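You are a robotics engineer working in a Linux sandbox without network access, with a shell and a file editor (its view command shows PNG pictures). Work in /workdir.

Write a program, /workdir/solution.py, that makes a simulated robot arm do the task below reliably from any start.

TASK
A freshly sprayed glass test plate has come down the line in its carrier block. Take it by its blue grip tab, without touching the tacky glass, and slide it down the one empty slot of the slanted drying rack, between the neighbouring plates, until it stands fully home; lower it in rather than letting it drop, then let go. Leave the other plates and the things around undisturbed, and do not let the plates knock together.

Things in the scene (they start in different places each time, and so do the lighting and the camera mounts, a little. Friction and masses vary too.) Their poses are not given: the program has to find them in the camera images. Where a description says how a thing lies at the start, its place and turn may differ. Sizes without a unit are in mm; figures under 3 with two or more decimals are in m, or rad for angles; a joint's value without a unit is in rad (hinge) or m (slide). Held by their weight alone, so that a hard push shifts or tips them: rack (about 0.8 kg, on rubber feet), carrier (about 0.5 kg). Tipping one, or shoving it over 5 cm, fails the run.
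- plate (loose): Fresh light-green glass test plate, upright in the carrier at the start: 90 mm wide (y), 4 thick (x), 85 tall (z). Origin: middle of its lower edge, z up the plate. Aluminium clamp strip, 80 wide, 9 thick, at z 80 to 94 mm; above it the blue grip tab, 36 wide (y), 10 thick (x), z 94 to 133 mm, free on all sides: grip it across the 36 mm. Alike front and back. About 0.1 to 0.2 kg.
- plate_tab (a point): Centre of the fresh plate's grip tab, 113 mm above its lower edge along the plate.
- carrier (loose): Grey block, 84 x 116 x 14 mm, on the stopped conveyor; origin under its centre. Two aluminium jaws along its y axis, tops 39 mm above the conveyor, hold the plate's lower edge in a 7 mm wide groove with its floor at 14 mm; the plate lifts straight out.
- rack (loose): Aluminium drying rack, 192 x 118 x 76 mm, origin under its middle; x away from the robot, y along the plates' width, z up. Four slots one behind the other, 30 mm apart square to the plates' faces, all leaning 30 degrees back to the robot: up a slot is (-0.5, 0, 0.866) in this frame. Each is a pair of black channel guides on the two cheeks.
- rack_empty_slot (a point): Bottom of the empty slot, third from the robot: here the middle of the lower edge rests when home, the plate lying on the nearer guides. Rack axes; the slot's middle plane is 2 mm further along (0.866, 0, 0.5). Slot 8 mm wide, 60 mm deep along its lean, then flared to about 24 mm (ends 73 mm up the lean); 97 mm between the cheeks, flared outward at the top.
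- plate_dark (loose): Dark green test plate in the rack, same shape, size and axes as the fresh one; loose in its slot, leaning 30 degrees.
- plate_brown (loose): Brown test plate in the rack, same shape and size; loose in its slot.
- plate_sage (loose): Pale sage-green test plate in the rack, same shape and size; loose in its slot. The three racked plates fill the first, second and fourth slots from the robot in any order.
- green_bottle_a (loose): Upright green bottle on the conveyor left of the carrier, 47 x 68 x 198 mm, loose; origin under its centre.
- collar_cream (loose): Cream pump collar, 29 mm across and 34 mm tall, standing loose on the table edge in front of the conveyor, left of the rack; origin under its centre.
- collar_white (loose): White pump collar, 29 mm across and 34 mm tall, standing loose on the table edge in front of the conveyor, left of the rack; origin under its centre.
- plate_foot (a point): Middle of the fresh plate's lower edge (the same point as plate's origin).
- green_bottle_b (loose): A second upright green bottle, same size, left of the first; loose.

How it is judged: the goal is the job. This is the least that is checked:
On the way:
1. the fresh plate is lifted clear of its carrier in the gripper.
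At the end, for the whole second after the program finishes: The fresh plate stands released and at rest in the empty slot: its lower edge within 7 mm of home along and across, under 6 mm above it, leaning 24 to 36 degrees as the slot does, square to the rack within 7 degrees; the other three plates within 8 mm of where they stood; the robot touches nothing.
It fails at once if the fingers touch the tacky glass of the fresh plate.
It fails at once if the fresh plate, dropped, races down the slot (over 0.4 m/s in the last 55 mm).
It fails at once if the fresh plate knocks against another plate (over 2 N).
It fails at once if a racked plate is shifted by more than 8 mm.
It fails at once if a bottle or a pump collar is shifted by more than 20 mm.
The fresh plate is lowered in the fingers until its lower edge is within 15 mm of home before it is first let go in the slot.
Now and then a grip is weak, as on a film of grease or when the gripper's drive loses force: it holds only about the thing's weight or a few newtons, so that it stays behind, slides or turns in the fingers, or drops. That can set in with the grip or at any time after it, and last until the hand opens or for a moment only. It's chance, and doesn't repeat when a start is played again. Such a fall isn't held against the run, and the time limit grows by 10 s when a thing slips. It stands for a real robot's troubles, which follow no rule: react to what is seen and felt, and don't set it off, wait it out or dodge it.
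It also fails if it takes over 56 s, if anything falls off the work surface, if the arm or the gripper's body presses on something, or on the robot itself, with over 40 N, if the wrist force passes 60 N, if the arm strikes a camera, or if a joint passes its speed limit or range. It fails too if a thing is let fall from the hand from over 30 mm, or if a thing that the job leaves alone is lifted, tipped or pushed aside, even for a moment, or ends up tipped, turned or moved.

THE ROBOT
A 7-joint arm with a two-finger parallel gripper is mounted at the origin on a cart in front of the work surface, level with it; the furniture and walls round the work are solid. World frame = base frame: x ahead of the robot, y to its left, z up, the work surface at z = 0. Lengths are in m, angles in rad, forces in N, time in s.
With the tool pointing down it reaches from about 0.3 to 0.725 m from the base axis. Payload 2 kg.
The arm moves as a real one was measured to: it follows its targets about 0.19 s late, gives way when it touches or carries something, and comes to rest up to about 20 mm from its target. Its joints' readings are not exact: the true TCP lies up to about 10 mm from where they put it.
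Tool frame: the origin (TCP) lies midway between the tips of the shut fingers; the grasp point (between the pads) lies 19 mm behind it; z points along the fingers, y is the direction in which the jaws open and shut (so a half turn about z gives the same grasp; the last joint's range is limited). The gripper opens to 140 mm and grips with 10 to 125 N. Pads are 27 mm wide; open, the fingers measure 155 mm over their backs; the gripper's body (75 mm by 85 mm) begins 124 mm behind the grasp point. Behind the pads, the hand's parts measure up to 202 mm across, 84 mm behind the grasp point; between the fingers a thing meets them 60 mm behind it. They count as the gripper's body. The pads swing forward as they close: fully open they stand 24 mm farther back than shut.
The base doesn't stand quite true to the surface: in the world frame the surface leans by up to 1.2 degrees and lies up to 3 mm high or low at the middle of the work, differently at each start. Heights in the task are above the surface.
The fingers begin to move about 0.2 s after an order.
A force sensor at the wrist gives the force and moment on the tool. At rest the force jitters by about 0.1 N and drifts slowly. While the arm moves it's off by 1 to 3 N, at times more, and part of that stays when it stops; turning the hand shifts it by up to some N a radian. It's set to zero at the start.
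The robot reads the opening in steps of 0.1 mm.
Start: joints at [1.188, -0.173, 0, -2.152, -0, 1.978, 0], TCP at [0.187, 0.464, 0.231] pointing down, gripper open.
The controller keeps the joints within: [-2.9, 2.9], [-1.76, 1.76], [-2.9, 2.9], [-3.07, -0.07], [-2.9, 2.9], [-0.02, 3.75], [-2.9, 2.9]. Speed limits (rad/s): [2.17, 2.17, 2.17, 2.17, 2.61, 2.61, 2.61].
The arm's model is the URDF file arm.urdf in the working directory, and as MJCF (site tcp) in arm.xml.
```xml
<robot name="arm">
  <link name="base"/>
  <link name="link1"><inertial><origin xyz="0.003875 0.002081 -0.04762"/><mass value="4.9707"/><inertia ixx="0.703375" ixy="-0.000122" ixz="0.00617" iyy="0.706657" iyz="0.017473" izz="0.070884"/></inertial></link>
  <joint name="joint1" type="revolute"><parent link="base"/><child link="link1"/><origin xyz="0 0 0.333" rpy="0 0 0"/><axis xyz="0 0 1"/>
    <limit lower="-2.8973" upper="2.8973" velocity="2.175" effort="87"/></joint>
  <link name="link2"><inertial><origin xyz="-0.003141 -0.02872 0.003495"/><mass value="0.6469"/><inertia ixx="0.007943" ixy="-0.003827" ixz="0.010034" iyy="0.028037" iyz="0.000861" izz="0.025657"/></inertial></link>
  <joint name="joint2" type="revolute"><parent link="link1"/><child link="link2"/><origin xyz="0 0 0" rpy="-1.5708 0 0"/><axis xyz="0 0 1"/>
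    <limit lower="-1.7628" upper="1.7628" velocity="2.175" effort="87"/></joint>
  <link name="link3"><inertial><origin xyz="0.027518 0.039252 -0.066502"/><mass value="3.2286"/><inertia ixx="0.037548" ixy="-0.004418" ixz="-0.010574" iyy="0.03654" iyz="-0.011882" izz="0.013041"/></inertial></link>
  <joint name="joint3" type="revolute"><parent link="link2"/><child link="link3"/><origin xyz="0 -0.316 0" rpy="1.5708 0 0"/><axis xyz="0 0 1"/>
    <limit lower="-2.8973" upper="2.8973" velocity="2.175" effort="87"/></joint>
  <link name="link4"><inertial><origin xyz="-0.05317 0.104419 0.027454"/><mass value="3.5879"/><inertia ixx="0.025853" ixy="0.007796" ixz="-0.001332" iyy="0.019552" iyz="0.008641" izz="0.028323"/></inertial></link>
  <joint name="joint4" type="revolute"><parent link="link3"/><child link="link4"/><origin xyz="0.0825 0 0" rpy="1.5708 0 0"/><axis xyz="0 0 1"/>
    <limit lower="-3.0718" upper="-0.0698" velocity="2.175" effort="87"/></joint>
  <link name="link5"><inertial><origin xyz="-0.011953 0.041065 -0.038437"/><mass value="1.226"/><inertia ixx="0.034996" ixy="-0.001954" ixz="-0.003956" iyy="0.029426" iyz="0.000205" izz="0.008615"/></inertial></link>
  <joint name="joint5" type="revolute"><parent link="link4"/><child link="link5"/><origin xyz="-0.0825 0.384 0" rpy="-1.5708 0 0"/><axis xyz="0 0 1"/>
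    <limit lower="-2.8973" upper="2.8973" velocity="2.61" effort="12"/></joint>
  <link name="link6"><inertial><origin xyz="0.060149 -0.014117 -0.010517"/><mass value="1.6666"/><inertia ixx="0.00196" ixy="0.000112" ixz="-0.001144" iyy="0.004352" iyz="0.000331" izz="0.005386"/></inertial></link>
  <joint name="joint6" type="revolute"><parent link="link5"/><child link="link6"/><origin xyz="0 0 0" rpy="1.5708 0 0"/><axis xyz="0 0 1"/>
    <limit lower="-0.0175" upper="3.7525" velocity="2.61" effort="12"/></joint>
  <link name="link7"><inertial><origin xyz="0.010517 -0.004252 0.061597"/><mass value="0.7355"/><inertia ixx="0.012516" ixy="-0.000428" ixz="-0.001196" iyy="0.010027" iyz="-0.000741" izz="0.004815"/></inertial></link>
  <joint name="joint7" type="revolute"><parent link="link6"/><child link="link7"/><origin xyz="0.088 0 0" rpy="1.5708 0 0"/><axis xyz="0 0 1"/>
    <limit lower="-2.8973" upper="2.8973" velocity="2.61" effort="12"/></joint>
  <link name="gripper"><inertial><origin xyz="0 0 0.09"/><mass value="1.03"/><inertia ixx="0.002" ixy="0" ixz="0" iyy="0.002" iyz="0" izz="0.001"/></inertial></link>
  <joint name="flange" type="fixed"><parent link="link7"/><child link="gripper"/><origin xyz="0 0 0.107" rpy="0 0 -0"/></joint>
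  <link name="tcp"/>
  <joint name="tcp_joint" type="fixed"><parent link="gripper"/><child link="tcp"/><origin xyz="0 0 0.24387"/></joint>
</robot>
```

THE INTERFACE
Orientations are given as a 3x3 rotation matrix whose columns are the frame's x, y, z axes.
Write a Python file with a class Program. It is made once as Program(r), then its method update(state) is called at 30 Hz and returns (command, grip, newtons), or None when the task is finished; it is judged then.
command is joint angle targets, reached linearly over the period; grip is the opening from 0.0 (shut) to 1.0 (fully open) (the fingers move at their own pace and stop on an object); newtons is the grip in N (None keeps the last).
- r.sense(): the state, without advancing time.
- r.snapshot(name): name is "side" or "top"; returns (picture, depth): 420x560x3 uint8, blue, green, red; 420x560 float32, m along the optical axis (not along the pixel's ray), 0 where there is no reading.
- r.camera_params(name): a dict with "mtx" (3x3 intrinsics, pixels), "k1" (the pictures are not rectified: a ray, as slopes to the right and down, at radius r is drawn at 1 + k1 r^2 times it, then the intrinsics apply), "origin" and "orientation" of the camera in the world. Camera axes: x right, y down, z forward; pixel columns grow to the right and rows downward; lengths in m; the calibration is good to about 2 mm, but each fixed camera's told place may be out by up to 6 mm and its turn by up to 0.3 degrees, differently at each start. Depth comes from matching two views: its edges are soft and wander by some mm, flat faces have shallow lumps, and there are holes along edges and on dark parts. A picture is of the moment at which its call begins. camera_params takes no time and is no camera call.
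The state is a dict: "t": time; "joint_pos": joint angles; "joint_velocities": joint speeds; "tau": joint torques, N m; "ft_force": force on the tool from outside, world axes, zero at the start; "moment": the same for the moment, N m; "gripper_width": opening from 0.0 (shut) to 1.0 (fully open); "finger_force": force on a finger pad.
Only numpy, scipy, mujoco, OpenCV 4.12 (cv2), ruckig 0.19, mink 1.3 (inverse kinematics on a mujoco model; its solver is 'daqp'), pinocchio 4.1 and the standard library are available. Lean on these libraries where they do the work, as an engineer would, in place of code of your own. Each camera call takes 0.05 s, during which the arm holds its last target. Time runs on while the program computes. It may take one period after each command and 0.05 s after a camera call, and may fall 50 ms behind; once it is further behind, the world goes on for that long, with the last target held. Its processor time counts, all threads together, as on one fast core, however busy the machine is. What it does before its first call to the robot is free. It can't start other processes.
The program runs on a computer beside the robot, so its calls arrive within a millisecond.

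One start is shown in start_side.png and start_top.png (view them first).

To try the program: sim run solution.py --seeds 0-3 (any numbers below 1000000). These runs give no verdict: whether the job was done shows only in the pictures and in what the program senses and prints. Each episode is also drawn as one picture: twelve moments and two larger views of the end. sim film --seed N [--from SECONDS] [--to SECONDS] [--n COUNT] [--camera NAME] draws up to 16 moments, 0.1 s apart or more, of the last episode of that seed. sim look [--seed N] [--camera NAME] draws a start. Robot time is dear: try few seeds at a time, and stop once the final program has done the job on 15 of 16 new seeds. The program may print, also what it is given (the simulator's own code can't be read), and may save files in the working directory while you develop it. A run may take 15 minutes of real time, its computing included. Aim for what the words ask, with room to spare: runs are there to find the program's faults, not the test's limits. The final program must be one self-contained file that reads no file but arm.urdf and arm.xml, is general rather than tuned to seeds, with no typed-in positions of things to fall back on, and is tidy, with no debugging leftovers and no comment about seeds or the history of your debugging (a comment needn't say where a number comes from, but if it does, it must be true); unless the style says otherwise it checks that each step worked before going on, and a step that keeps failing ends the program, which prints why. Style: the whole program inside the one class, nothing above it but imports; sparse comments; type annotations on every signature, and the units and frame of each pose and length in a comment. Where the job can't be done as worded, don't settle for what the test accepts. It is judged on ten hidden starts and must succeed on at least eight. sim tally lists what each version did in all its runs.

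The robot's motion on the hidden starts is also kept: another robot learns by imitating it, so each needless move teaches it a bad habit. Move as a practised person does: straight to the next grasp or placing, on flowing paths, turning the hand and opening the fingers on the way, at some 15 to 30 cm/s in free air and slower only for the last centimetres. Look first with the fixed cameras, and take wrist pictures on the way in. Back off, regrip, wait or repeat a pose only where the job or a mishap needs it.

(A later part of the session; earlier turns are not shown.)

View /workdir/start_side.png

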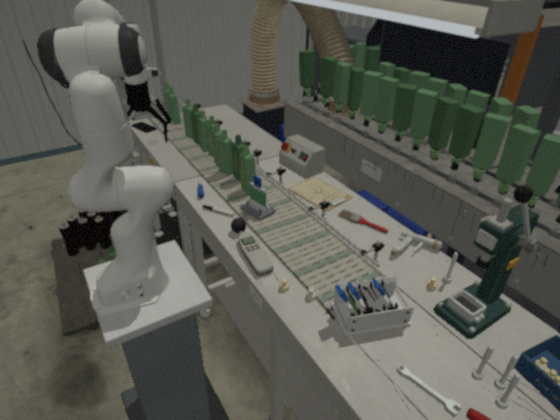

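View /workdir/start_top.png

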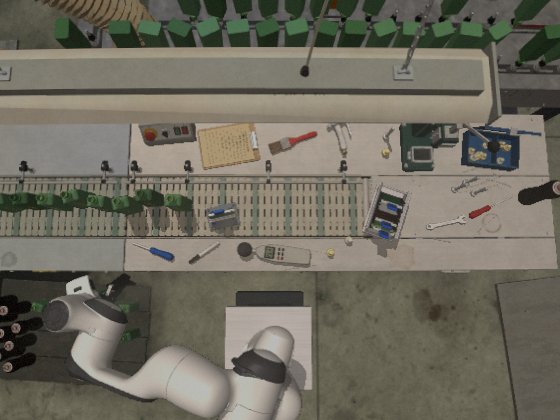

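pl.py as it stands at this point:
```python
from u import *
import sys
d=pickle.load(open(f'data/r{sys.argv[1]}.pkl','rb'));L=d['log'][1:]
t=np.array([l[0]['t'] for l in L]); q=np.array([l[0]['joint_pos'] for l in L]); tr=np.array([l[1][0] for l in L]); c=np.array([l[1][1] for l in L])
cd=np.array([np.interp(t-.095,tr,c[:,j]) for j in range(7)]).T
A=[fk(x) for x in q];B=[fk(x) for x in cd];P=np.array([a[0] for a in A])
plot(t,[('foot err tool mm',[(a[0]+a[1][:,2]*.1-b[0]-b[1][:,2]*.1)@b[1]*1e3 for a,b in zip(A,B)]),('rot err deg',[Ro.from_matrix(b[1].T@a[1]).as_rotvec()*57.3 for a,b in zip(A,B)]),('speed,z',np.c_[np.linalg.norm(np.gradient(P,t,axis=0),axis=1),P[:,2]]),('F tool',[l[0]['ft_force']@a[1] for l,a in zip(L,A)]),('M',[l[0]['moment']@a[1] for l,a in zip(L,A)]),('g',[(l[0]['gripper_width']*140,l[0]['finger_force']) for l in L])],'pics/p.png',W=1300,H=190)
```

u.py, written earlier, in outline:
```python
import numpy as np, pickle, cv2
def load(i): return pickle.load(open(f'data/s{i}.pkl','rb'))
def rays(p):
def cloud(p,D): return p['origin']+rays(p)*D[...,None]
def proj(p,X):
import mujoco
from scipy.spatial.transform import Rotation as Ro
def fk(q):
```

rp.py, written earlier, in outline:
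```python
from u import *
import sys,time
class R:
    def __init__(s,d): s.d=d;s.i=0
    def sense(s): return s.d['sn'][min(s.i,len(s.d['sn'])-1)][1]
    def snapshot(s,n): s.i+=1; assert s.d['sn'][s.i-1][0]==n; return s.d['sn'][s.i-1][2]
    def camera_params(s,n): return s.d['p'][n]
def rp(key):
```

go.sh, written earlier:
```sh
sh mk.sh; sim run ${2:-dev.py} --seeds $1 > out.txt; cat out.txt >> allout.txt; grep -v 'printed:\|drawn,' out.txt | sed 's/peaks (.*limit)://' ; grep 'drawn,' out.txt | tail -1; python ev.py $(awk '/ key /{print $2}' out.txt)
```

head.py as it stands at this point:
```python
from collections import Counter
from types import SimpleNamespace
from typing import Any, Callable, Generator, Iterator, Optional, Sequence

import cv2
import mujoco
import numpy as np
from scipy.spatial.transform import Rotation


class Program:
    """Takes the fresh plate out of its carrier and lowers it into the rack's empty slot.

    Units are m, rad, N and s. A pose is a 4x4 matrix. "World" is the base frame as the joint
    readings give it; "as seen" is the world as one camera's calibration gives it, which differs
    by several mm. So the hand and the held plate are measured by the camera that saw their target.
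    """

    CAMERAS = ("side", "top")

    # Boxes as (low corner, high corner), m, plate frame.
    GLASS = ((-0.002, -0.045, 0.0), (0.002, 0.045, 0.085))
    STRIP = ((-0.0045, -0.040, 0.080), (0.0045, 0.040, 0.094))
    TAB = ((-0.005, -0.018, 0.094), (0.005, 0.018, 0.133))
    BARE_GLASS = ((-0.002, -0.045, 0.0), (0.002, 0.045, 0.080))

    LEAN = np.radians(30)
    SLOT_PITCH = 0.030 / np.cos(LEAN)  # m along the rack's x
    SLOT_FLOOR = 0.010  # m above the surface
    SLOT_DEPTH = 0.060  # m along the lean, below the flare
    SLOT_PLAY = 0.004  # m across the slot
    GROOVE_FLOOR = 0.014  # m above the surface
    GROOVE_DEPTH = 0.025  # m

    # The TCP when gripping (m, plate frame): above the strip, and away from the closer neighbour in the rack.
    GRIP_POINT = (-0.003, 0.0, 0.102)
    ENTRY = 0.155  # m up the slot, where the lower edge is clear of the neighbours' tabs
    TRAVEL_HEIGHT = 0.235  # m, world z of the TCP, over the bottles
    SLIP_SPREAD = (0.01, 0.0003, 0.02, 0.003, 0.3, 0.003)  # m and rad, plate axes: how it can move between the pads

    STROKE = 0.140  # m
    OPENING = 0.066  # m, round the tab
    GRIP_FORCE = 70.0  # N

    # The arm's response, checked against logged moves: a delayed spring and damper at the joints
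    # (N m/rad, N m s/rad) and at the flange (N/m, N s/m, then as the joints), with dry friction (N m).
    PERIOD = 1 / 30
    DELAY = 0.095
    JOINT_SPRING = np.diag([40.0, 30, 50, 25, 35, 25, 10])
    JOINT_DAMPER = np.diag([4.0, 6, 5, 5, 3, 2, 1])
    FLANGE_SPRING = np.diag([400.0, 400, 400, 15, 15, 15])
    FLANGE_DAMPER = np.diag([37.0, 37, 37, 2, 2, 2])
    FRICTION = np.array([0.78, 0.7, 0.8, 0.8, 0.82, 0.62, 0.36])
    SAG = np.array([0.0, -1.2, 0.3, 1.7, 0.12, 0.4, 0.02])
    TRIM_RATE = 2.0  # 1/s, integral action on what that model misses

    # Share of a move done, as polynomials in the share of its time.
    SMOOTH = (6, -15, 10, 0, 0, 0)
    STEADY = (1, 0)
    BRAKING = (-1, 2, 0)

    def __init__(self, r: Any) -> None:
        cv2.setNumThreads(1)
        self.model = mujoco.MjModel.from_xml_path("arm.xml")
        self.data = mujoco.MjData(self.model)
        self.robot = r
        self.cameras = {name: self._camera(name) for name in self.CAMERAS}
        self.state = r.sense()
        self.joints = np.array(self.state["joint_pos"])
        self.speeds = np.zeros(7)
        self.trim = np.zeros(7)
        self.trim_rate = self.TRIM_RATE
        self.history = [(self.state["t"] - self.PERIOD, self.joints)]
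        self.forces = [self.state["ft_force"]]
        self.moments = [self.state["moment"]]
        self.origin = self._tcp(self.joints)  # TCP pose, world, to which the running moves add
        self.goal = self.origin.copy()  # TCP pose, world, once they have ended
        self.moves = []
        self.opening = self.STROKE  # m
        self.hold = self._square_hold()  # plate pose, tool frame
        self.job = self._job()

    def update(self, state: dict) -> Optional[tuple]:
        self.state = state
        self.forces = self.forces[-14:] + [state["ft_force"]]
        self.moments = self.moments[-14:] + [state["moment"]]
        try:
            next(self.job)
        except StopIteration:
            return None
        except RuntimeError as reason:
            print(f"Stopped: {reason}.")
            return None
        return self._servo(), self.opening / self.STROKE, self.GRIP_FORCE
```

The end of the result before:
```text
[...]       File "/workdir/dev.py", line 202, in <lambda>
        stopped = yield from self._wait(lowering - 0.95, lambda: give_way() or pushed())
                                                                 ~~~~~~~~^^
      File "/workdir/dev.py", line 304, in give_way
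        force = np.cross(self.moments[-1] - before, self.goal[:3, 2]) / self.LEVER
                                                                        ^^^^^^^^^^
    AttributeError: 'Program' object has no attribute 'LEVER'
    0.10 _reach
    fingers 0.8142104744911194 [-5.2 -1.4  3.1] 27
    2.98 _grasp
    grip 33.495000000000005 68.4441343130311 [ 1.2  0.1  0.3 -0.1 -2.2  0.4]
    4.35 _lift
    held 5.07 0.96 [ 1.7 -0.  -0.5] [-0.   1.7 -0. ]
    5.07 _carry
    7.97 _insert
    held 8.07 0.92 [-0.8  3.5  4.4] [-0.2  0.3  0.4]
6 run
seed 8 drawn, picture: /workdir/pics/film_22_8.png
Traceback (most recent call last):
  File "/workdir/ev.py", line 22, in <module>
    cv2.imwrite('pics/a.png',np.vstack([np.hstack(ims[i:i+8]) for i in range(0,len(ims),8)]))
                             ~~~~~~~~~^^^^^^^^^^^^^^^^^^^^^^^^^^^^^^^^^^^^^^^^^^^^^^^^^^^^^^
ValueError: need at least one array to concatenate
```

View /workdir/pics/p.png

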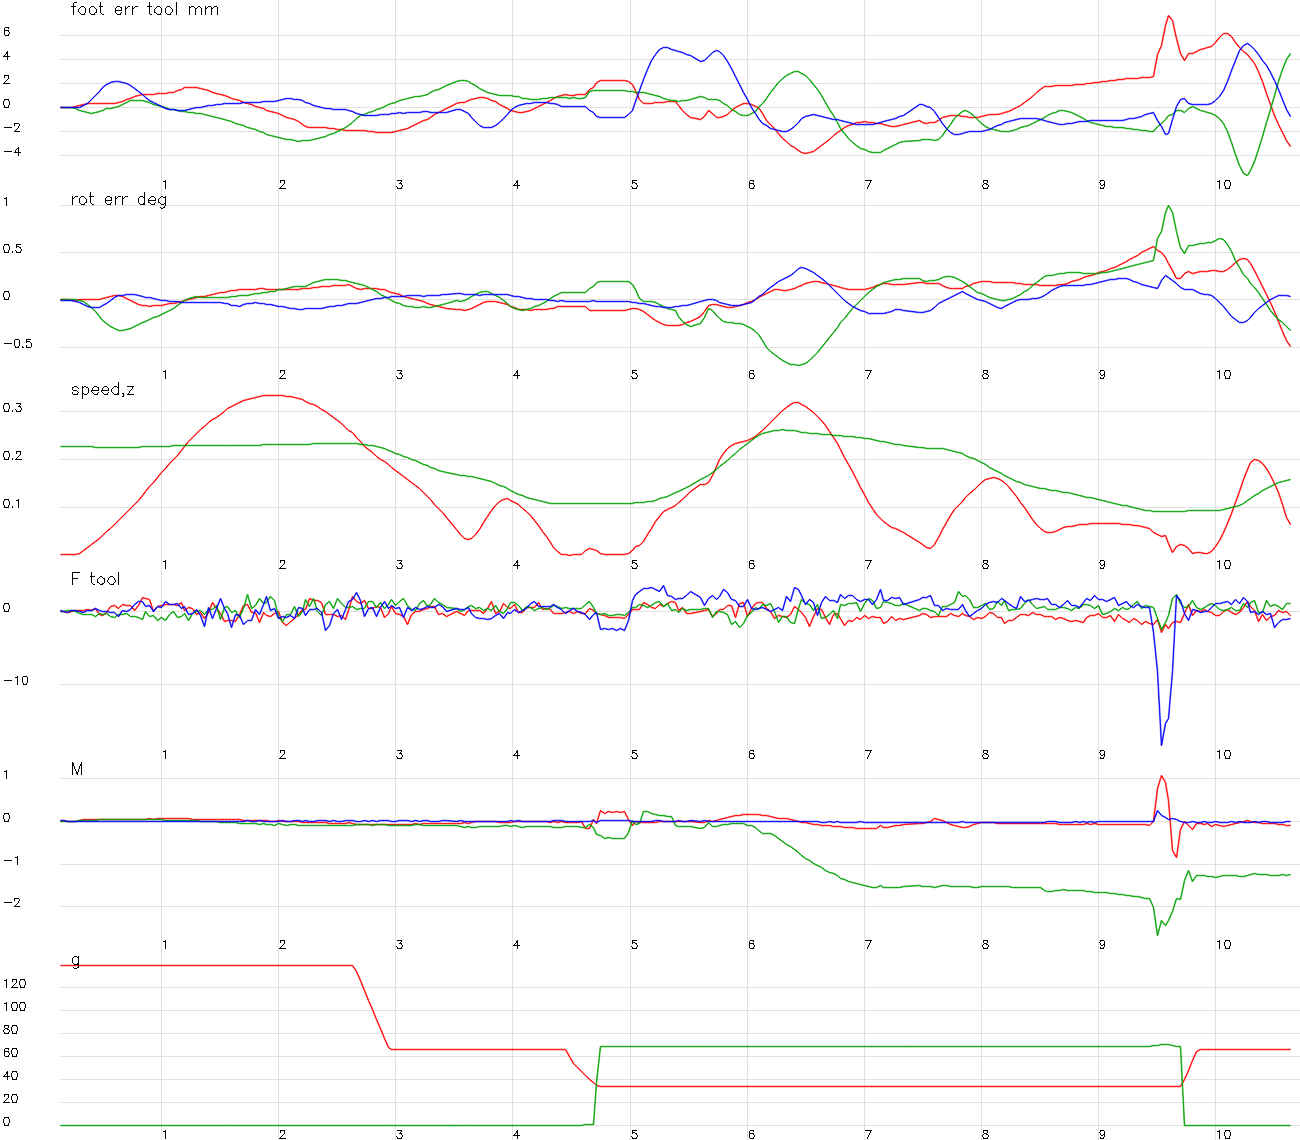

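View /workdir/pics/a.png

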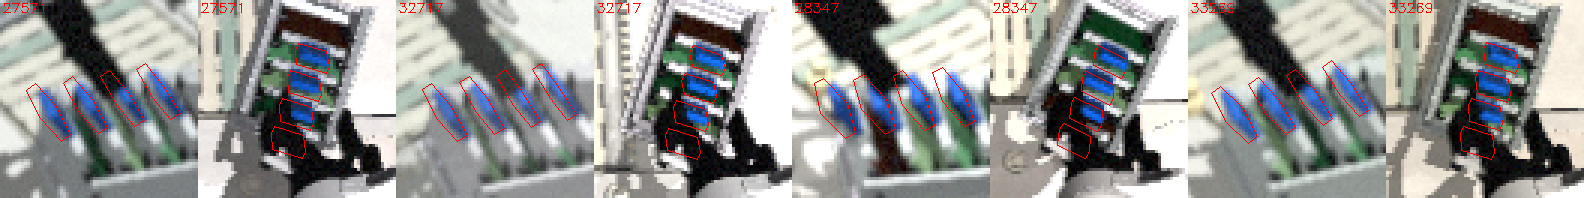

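```bash
cd /workdir; sed -i 's/^    GRIP_FORCE = 70.0  # N/&\n    LEVER = 0.345  # m from the wrist sensor to the held plate'"'"'s lower edge/' head.py; sh go.sh 5; python pl.py 28347; python - <<'E'
from u import *
L=pickle.load(open('data/r28347.pkl','rb'))['log']
for l in L[::12]+L[-40::4]: print('%.1f'%l[0]['t'],l[0]['joint_pos'],l[0]['joint_velocities'])
E
```

View /workdir/pics/p.png

```text
seed 5: ran (14.0 s, 0.08 s of it while the program computed)
   {'wrist_N': 8.37, 'joint_speed': 0.51}
    0.18 _reach
    fingers 0.8328969478607178 [-8.6  0.9  3.4] 99
    3.07 _grasp
    grip 33.705 68.54740660021378 [ 1.  -0.8 -0.2 -0.7 -1.3 -0.7]
    4.43 _lift
    held 5.15 0.94 [ 1.  -0.   1.9] [-0.   1.7  0. ]
    5.15 _carry
    7.95 _insert
    held 8.05 0.87 [-4.4  7.1  8.4] [0.2 1.1 2.1]
    end 11.02 True [5.3 1.  4.6] 69.01756414665783
    11.02 _release
    final side [0. 0. 0.] 0.5830541849136353
    The plate stands in its slot.
    key 28347
1 run
seed 5 drawn, picture: /workdir/pics/film_23_5.png
28347 side moved [0.8 0.8 0.9] fresh [ 0.6 -0.3 -0.1] top moved [2.3 0.5] fresh [ 0.8 -1.1  0.3] vmax j1 -1.11 at 11.8
0.0 [ 1.19 -0.17  0.   -2.16  0.    1.98 -0.  ] [-0. -0.  0.  0.  0. -0. -0.]
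0.6 [ 1.18 -0.17 -0.   -2.17 -0.    1.98  0.01] [-0.07 -0.05 -0.05 -0.06 -0.   -0.    0.06]
1.0 [ 1.13 -0.23 -0.05 -2.22 -0.01  1.98  0.06] [-0.21 -0.23 -0.18 -0.21 -0.05 -0.    0.2 ]
1.4 [ 1.01 -0.32 -0.15 -2.3  -0.04  1.98  0.16] [-0.37 -0.13 -0.29 -0.11 -0.11 -0.    0.28]
1.8 [ 0.85 -0.32 -0.27 -2.28 -0.08  1.98  0.27] [-0.37  0.13 -0.32  0.17 -0.05 -0.    0.26]
2.2 [ 0.73 -0.22 -0.39 -2.17 -0.07  1.98  0.35] [-0.23  0.32 -0.25  0.32  0.09  0.    0.16]
2.6 [ 0.67 -0.09 -0.47 -2.1  -0.03  2.02  0.39] [-0.09  0.26 -0.11  0.05  0.12  0.19  0.03]
3.0 [ 0.66 -0.02 -0.49 -2.12  0.    2.1   0.39] [ 0.    0.08 -0.01 -0.1   0.05  0.18 -0.04]
3.4 [ 0.65  0.02 -0.49 -2.13  0.03  2.16  0.36] [-0.03  0.23 -0.02 -0.01  0.13  0.19 -0.12]
3.8 [ 0.65  0.08 -0.49 -2.17  0.07  2.24  0.33] [ 0.    0.08  0.   -0.05  0.06  0.13 -0.04]
4.2 [ 0.65  0.09 -0.49 -2.17  0.07  2.25  0.33] [-0.    0.    0.    0.   -0.03  0.01 -0.  ]
4.6 [ 0.65  0.09 -0.49 -2.17  0.07  2.25  0.33] [ 0.   -0.01 -0.    0.02 -0.01 -0.04 -0.  ]
5.0 [ 0.65  0.05 -0.49 -2.13  0.04  2.18  0.35] [ 0.01 -0.17 -0.    0.14 -0.1  -0.29  0.08]
5.5 [ 0.65 -0.05 -0.49 -2.03 -0.01  2.    0.39] [ 0.   -0.28  0.    0.27 -0.16 -0.47  0.09]
5.9 [ 0.63 -0.2  -0.49 -2.05 -0.11  1.92  0.42] [-0.15 -0.49 -0.01 -0.46 -0.35  0.16  0.09]
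6.3 [ 0.52 -0.45 -0.51 -2.3  -0.29  2.03  0.45] [-0.4  -0.75 -0.06 -0.69 -0.53  0.28  0.03]
6.7 [ 0.32 -0.74 -0.56 -2.55 -0.5   2.14  0.42] [-0.56 -0.65 -0.23 -0.51 -0.5   0.27 -0.21]
7.1 [ 0.12 -0.93 -0.68 -2.69 -0.67  2.25  0.3 ] [-0.41 -0.29 -0.37 -0.18 -0.34  0.26 -0.32]
7.5 [ 0.01 -0.99 -0.81 -2.72 -0.76  2.33  0.2 ] [-0.13 -0.05 -0.24 -0.   -0.14  0.15 -0.17]
7.9 [ 0.   -0.96 -0.89 -2.72 -0.81  2.41  0.17] [ 0.06  0.17 -0.14 -0.   -0.07  0.2   0.02]
8.4 [ 0.02 -0.9  -0.93 -2.72 -0.83  2.48  0.2 ] [ 0.07  0.22 -0.21 -0.   -0.11  0.31  0.11]
8.8 [ 0.11 -0.73 -1.07 -2.71 -0.88  2.67  0.25] [ 0.33  0.51 -0.4   0.07 -0.1   0.53  0.11]
9.2 [ 0.26 -0.55 -1.24 -2.68 -0.9   2.86  0.28] [ 0.34  0.32 -0.36  0.07  0.03  0.34  0.02]
9.6 [ 0.39 -0.45 -1.37 -2.66 -0.88  2.97  0.28] [ 0.37  0.22 -0.36  0.05  0.07  0.23 -0.  ]
10.0 [ 0.53 -0.38 -1.51 -2.64 -0.85  3.04  0.27] [ 0.33  0.11 -0.32  0.04  0.06  0.13 -0.02]
10.4 [ 0.61 -0.36 -1.59 -2.63 -0.84  3.07  0.27] [ 0.13  0.03 -0.12  0.01  0.02  0.05 -0.  ]
10.8 [ 0.66 -0.35 -1.64 -2.62 -0.83  3.09  0.27] [ 0.13  0.03 -0.13  0.01  0.01  0.04 -0.  ]
11.2 [ 0.7  -0.34 -1.68 -2.62 -0.83  3.1   0.27] [-0.04 -0.02  0.03  0.    0.   -0.02  0.  ]
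11.6 [ 0.68 -0.35 -1.66 -2.62 -0.83  3.1   0.27] [-0.27 -0.04  0.28 -0.02 -0.   -0.09 -0.  ]
12.0 [ 0.34 -0.48 -1.32 -2.66 -0.88  2.93  0.27] [-0.91 -0.61  0.89 -0.15 -0.15 -0.64 -0.  ]
12.4 [ 0.14 -0.65 -1.11 -2.7  -0.89  2.75  0.26] [-0.13 -0.15  0.13 -0.03  0.   -0.15 -0.02]
11.2 [ 0.7  -0.34 -1.67 -2.62 -0.83  3.1   0.27] [-0.03 -0.03  0.03  0.    0.   -0.04  0.  ]
11.3 [ 0.69 -0.34 -1.67 -2.62 -0.83  3.1   0.27] [-0.01 -0.02  0.04  0.01 -0.   -0.   -0.  ]
11.5 [ 0.69 -0.34 -1.67 -2.61 -0.83  3.1   0.27] [-0. -0.  0. -0. -0.  0. -0.]
11.6 [ 0.67 -0.35 -1.65 -2.62 -0.83  3.09  0.27] [-0.39 -0.07  0.4  -0.04 -0.02 -0.14 -0.  ]
11.8 [ 0.58 -0.37 -1.56 -2.63 -0.84  3.06  0.27] [-0.94 -0.26  0.93 -0.12 -0.12 -0.37 -0.  ]
11.9 [ 0.44 -0.42 -1.42 -2.65 -0.86  2.99  0.27] [-1.09 -0.51  1.04 -0.16 -0.19 -0.57  0.02]
12.0 [ 0.31 -0.5  -1.29 -2.67 -0.88  2.91  0.27] [-0.84 -0.61  0.83 -0.14 -0.12 -0.64  0.  ]
12.2 [ 0.22 -0.57 -1.2  -2.68 -0.89  2.83  0.27] [-0.55 -0.51  0.58 -0.09 -0.02 -0.54 -0.04]
12.3 [ 0.16 -0.63 -1.14 -2.69 -0.89  2.77  0.27] [-0.29 -0.31  0.32 -0.05  0.01 -0.33 -0.03]
12.4 [ 0.14 -0.66 -1.11 -2.7  -0.89  2.74  0.26] [-0.08 -0.1   0.08 -0.02 -0.   -0.1  -0.01]
```

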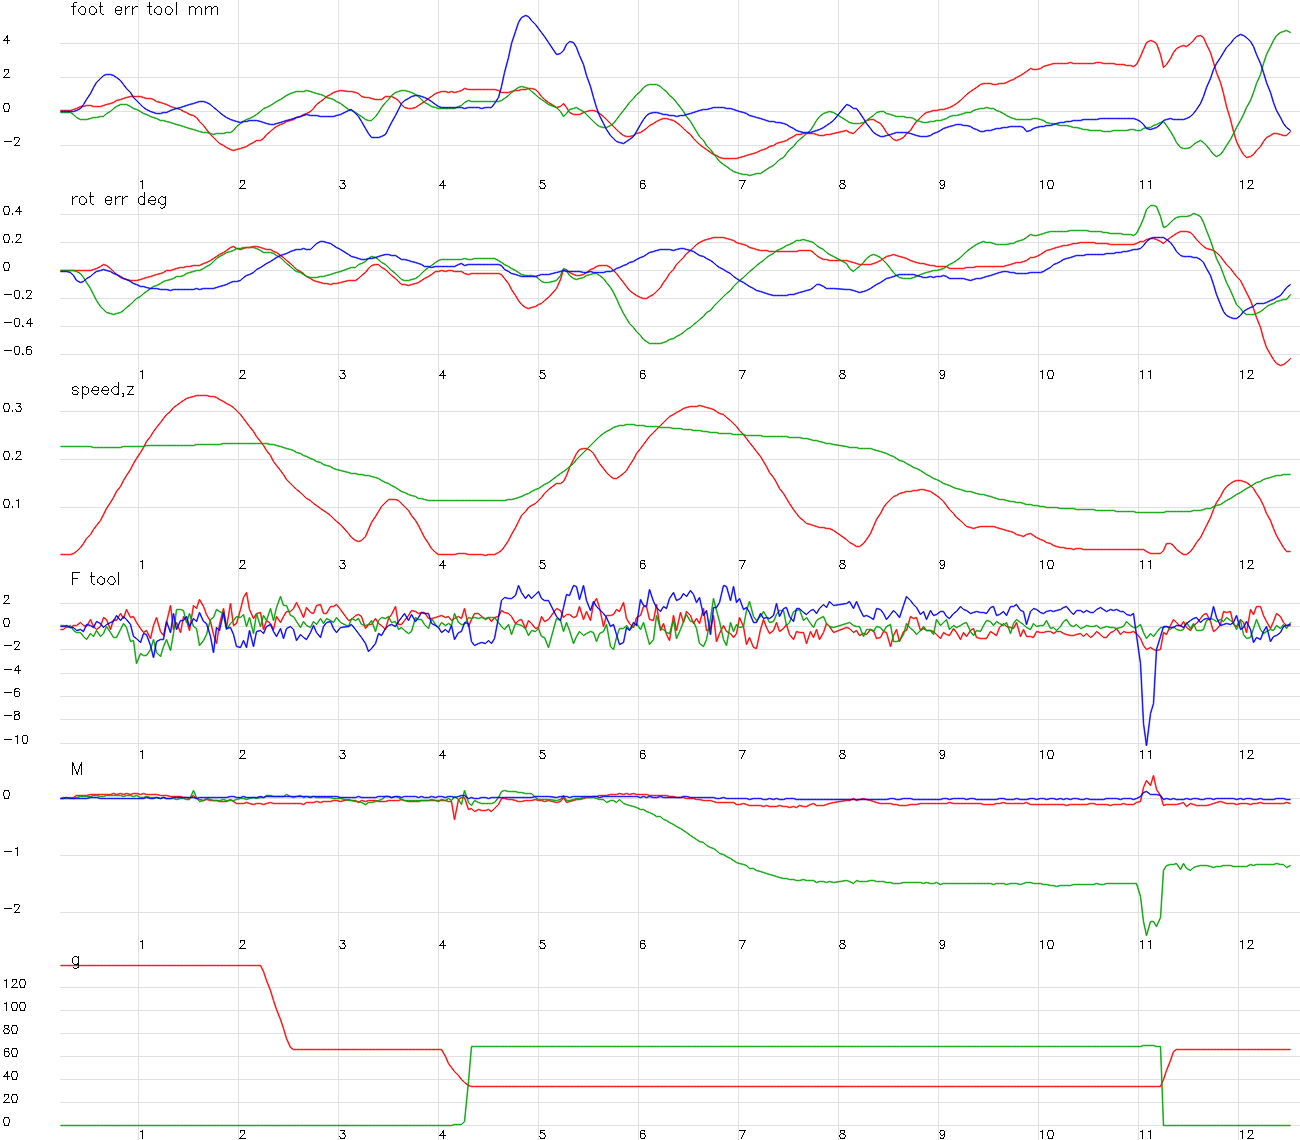

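```bash
cd /workdir; cat > t4.py <<'E'
from rp import *
p,V,d=rp('28347');np.set_printoptions(precision=2)
def path(q,T1,W,n=40,q3=None):
    T0=p._tcp(q);g=p._gap(T0,T1);Q=[];a=q[2]
    for u in np.linspace(0,1,n):
        T=T0.copy();T[:3,3]+=g[:3]*u;T[:3,:3]=cv2.Rodrigues(g[3:]*u)[0]@T0[:3,:3]
        if q3 is not None: q=q.copy();q[2]=a+(q3-a)*u
        for _ in range(4):
            e=p._gap(p._tcp(q),T);J=np.zeros((6,7));mujoco.mj_jacSite(p.model,p.data,J[:3],J[3:],0);q=q+W*(J.T@np.linalg.solve(J*W@J.T+1e-6*np.eye(6),e))
        Q.append(q)
    return np.array(Q),abs(W*(J.T@np.linalg.solve(J*W@J.T,np.r_[T1[:3,2],0,0,0]))).sum()
for x,y,yw in ((.46,-.395,-27),(.477,-.41,-15),(.54,-.47,-18),(.5,-.417,-35),(.46,-.47,-15)):
  print(x,y,yw)
  for w3,q3 in ((1,None),(0,None),(.1,None),(0,-.4),(0,.4),(0,-.8)):
    W=np.ones(7);W[2]=w3;q=np.array([1.188,-.173,0,-2.152,0,1.978,0]);p.home=p._pose((x,y,.01),(0,0,np.radians(yw)))@p._pose(turn=(0,-p.LEAN,0))
    q=path(q,p._hand_for(p._pose((.5,0,.15))),W)[0][-1];Q0,_=path(q,p._in_slot(.17),W,q3=q3);Q,s=path(Q0[-1],p._in_slot(0),W)
    print('  ',w3,q3,Q[0],Q[-1],'travel %.2f %.2f end rate %.1f'%(abs(np.diff(Q0,axis=0)).sum(),abs(np.diff(Q,axis=0)).sum(),s))
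E
python t4.py
```

```text
0.46 -0.395 -27
   1 None [-0.06 -0.98 -0.81 -2.74 -0.76  2.39  0.15] [ 0.46 -0.33 -1.43 -2.67 -0.77  3.06  0.19] travel 3.63 2.84 end rate 31.4
   0 None [-0.87 -0.71  0.   -2.78  0.35  2.54 -0.64] [-0.67 -0.1   0.   -2.65  0.93  3.02 -1.1 ] travel 3.71 2.49 end rate 22.7
   0.1 None [-0.63 -0.73 -0.25 -2.79  0.05  2.57 -0.43] [-0.34 -0.11 -0.34 -2.66  0.83  3.05 -1.02] travel 3.46 3.02 end rate 32.8
   0 -0.4 [-0.49 -0.76 -0.4  -2.79 -0.15  2.56 -0.28] [-0.28 -0.11 -0.4  -2.67  0.81  3.05 -1.01] travel 3.31 3.19 end rate 34.7
   0 0.4 [-1.29 -0.75  0.4  -2.74  0.76  2.39 -0.93] [-1.06 -0.1   0.4  -2.64  1.02  2.99 -1.16] travel 5.04 2.11 end rate 16.6
   0 -0.8 [-0.08 -0.97 -0.8  -2.74 -0.74  2.4   0.14] [ 0.08 -0.15 -0.8  -2.7   0.54  3.09 -0.8 ] travel 3.78 4.10 end rate 66.1
0.477 -0.41 -15
   1 None [ 0.07 -0.93 -1.   -2.59 -0.67  2.37 -0.21] [ 0.66 -0.53 -1.65 -2.54 -0.73  2.91 -0.15] travel 3.52 2.37 end rate 19.0
   0 None [-0.99 -0.5   0.   -2.6   0.53  2.43 -1.08] [-0.78 -0.02  0.   -2.51  0.95  2.83 -1.39] travel 4.15 1.94 end rate 14.3
   0.1 None [-0.69 -0.53 -0.29 -2.62  0.31  2.49 -0.92] [-0.47 -0.02 -0.32 -2.51  0.94  2.84 -1.38] travel 3.93 2.34 end rate 17.0
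   0 -0.4 [-0.57 -0.55 -0.4  -2.62  0.21  2.51 -0.84] [-0.38 -0.02 -0.4  -2.51  0.94  2.84 -1.38] travel 3.76 2.47 end rate 17.9
   0 0.4 [-1.43 -0.54  0.4  -2.57  0.8   2.3  -1.26] [-1.18 -0.02  0.4  -2.51  0.96  2.83 -1.4 ] travel 5.30 1.70 end rate 11.6
   0 -0.8 [-0.17 -0.72 -0.8  -2.62 -0.29  2.49 -0.48] [ 0.02 -0.02 -0.8  -2.51  0.93  2.85 -1.37] travel 3.50 3.53 end rate 26.8
0.54 -0.47 -18
   1 None [ 0.28 -0.64 -1.14 -2.39 -0.5   2.52 -0.24] [ 1.13 -0.49 -2.   -2.29 -0.52  2.91 -0.21] travel 3.10 2.62 end rate 18.5
   0 None [-0.92 -0.26  0.   -2.39  0.51  2.52 -0.96] [-0.77  0.19  0.   -2.26  0.81  2.83 -1.19] travel 3.80 1.58 end rate 10.7
   0.1 None [-0.64 -0.27 -0.26 -2.4   0.39  2.55 -0.88] [-0.52  0.2  -0.25 -2.25  0.9   2.8  -1.25] travel 3.74 1.88 end rate 12.1
   0 -0.4 [-0.5  -0.28 -0.4  -2.41  0.32  2.56 -0.83] [-0.38  0.21 -0.4  -2.24  0.95  2.78 -1.28] travel 3.60 2.07 end rate 12.8
   0 0.4 [-1.34 -0.28  0.4  -2.38  0.66  2.46 -1.07] [-1.17  0.2   0.4  -2.28  0.65  2.88 -1.08] travel 4.82 1.19 end rate 7.3
   0 -0.8 [-0.09 -0.38 -0.8  -2.42  0.03  2.59 -0.62] [ 0.    0.28 -0.8  -2.22  1.1   2.69 -1.36] travel 3.38 2.95 end rate 16.0
0.5 -0.417 -35
   1 None [-0.01 -0.76 -0.74 -2.67 -0.75  2.5   0.4 ] [ 0.9  -0.11 -1.69 -2.6  -0.33  3.13  0.12] travel 3.38 4.01 end rate 75.9
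   0 None [-0.74 -0.58  0.   -2.72  0.14  2.65 -0.24] [-0.64  0.01  0.   -2.58  0.51  3.11 -0.53] travel 2.96 1.95 end rate 21.5
   0.1 None [-0.55 -0.59 -0.2  -2.72 -0.09  2.66 -0.07] [-0.39  0.01 -0.25 -2.58  0.52  3.11 -0.54] travel 2.87 2.48 end rate 32.5
   0 -0.4 [-0.37 -0.62 -0.4  -2.71 -0.32  2.63  0.09] [-0.24  0.01 -0.4  -2.58  0.53  3.11 -0.55] travel 2.94 2.88 end rate 40.3
   0 0.4 [-1.13 -0.62  0.4  -2.69  0.56  2.58 -0.54] [-1.04  0.01  0.4  -2.59  0.49  3.11 -0.52] travel 4.31 1.46 end rate 10.6
   0 -0.8 [ 0.06 -0.8  -0.8  -2.66 -0.83  2.46  0.45] [ 0.17  0.01 -0.8  -2.58  0.57  3.11 -0.58] travel 3.89 4.25 end rate 73.1
0.46 -0.47 -15
   1 None [ 0.13 -0.88 -1.13 -2.46 -0.64  2.36 -0.34] [ 0.71 -0.64 -1.75 -2.41 -0.74  2.82 -0.26] travel 3.61 2.16 end rate 15.6
   0 None [-1.1  -0.36  0.   -2.46  0.57  2.39 -1.21] [-0.91  0.07  0.   -2.39  0.9   2.75 -1.44] travel 4.42 1.65 end rate 11.6
   0.1 None [-0.77 -0.38 -0.31 -2.48  0.41  2.44 -1.09] [-0.6   0.08 -0.31 -2.38  0.94  2.73 -1.47] travel 4.30 1.94 end rate 13.2
   0 -0.4 [-0.68 -0.39 -0.4  -2.48  0.36  2.45 -1.05] [-0.51  0.08 -0.4  -2.38  0.95  2.73 -1.47] travel 4.17 2.04 end rate 13.7
   0 0.4 [-1.54 -0.38  0.4  -2.44  0.76  2.3  -1.33] [-1.31  0.08  0.4  -2.39  0.86  2.77 -1.41] travel 5.47 1.42 end rate 9.3
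   0 -0.8 [-0.26 -0.53 -0.8  -2.49 -0.    2.49 -0.79] [-0.11  0.11 -0.8  -2.37  1.01  2.69 -1.51] travel 3.88 2.90 end rate 18.3
```

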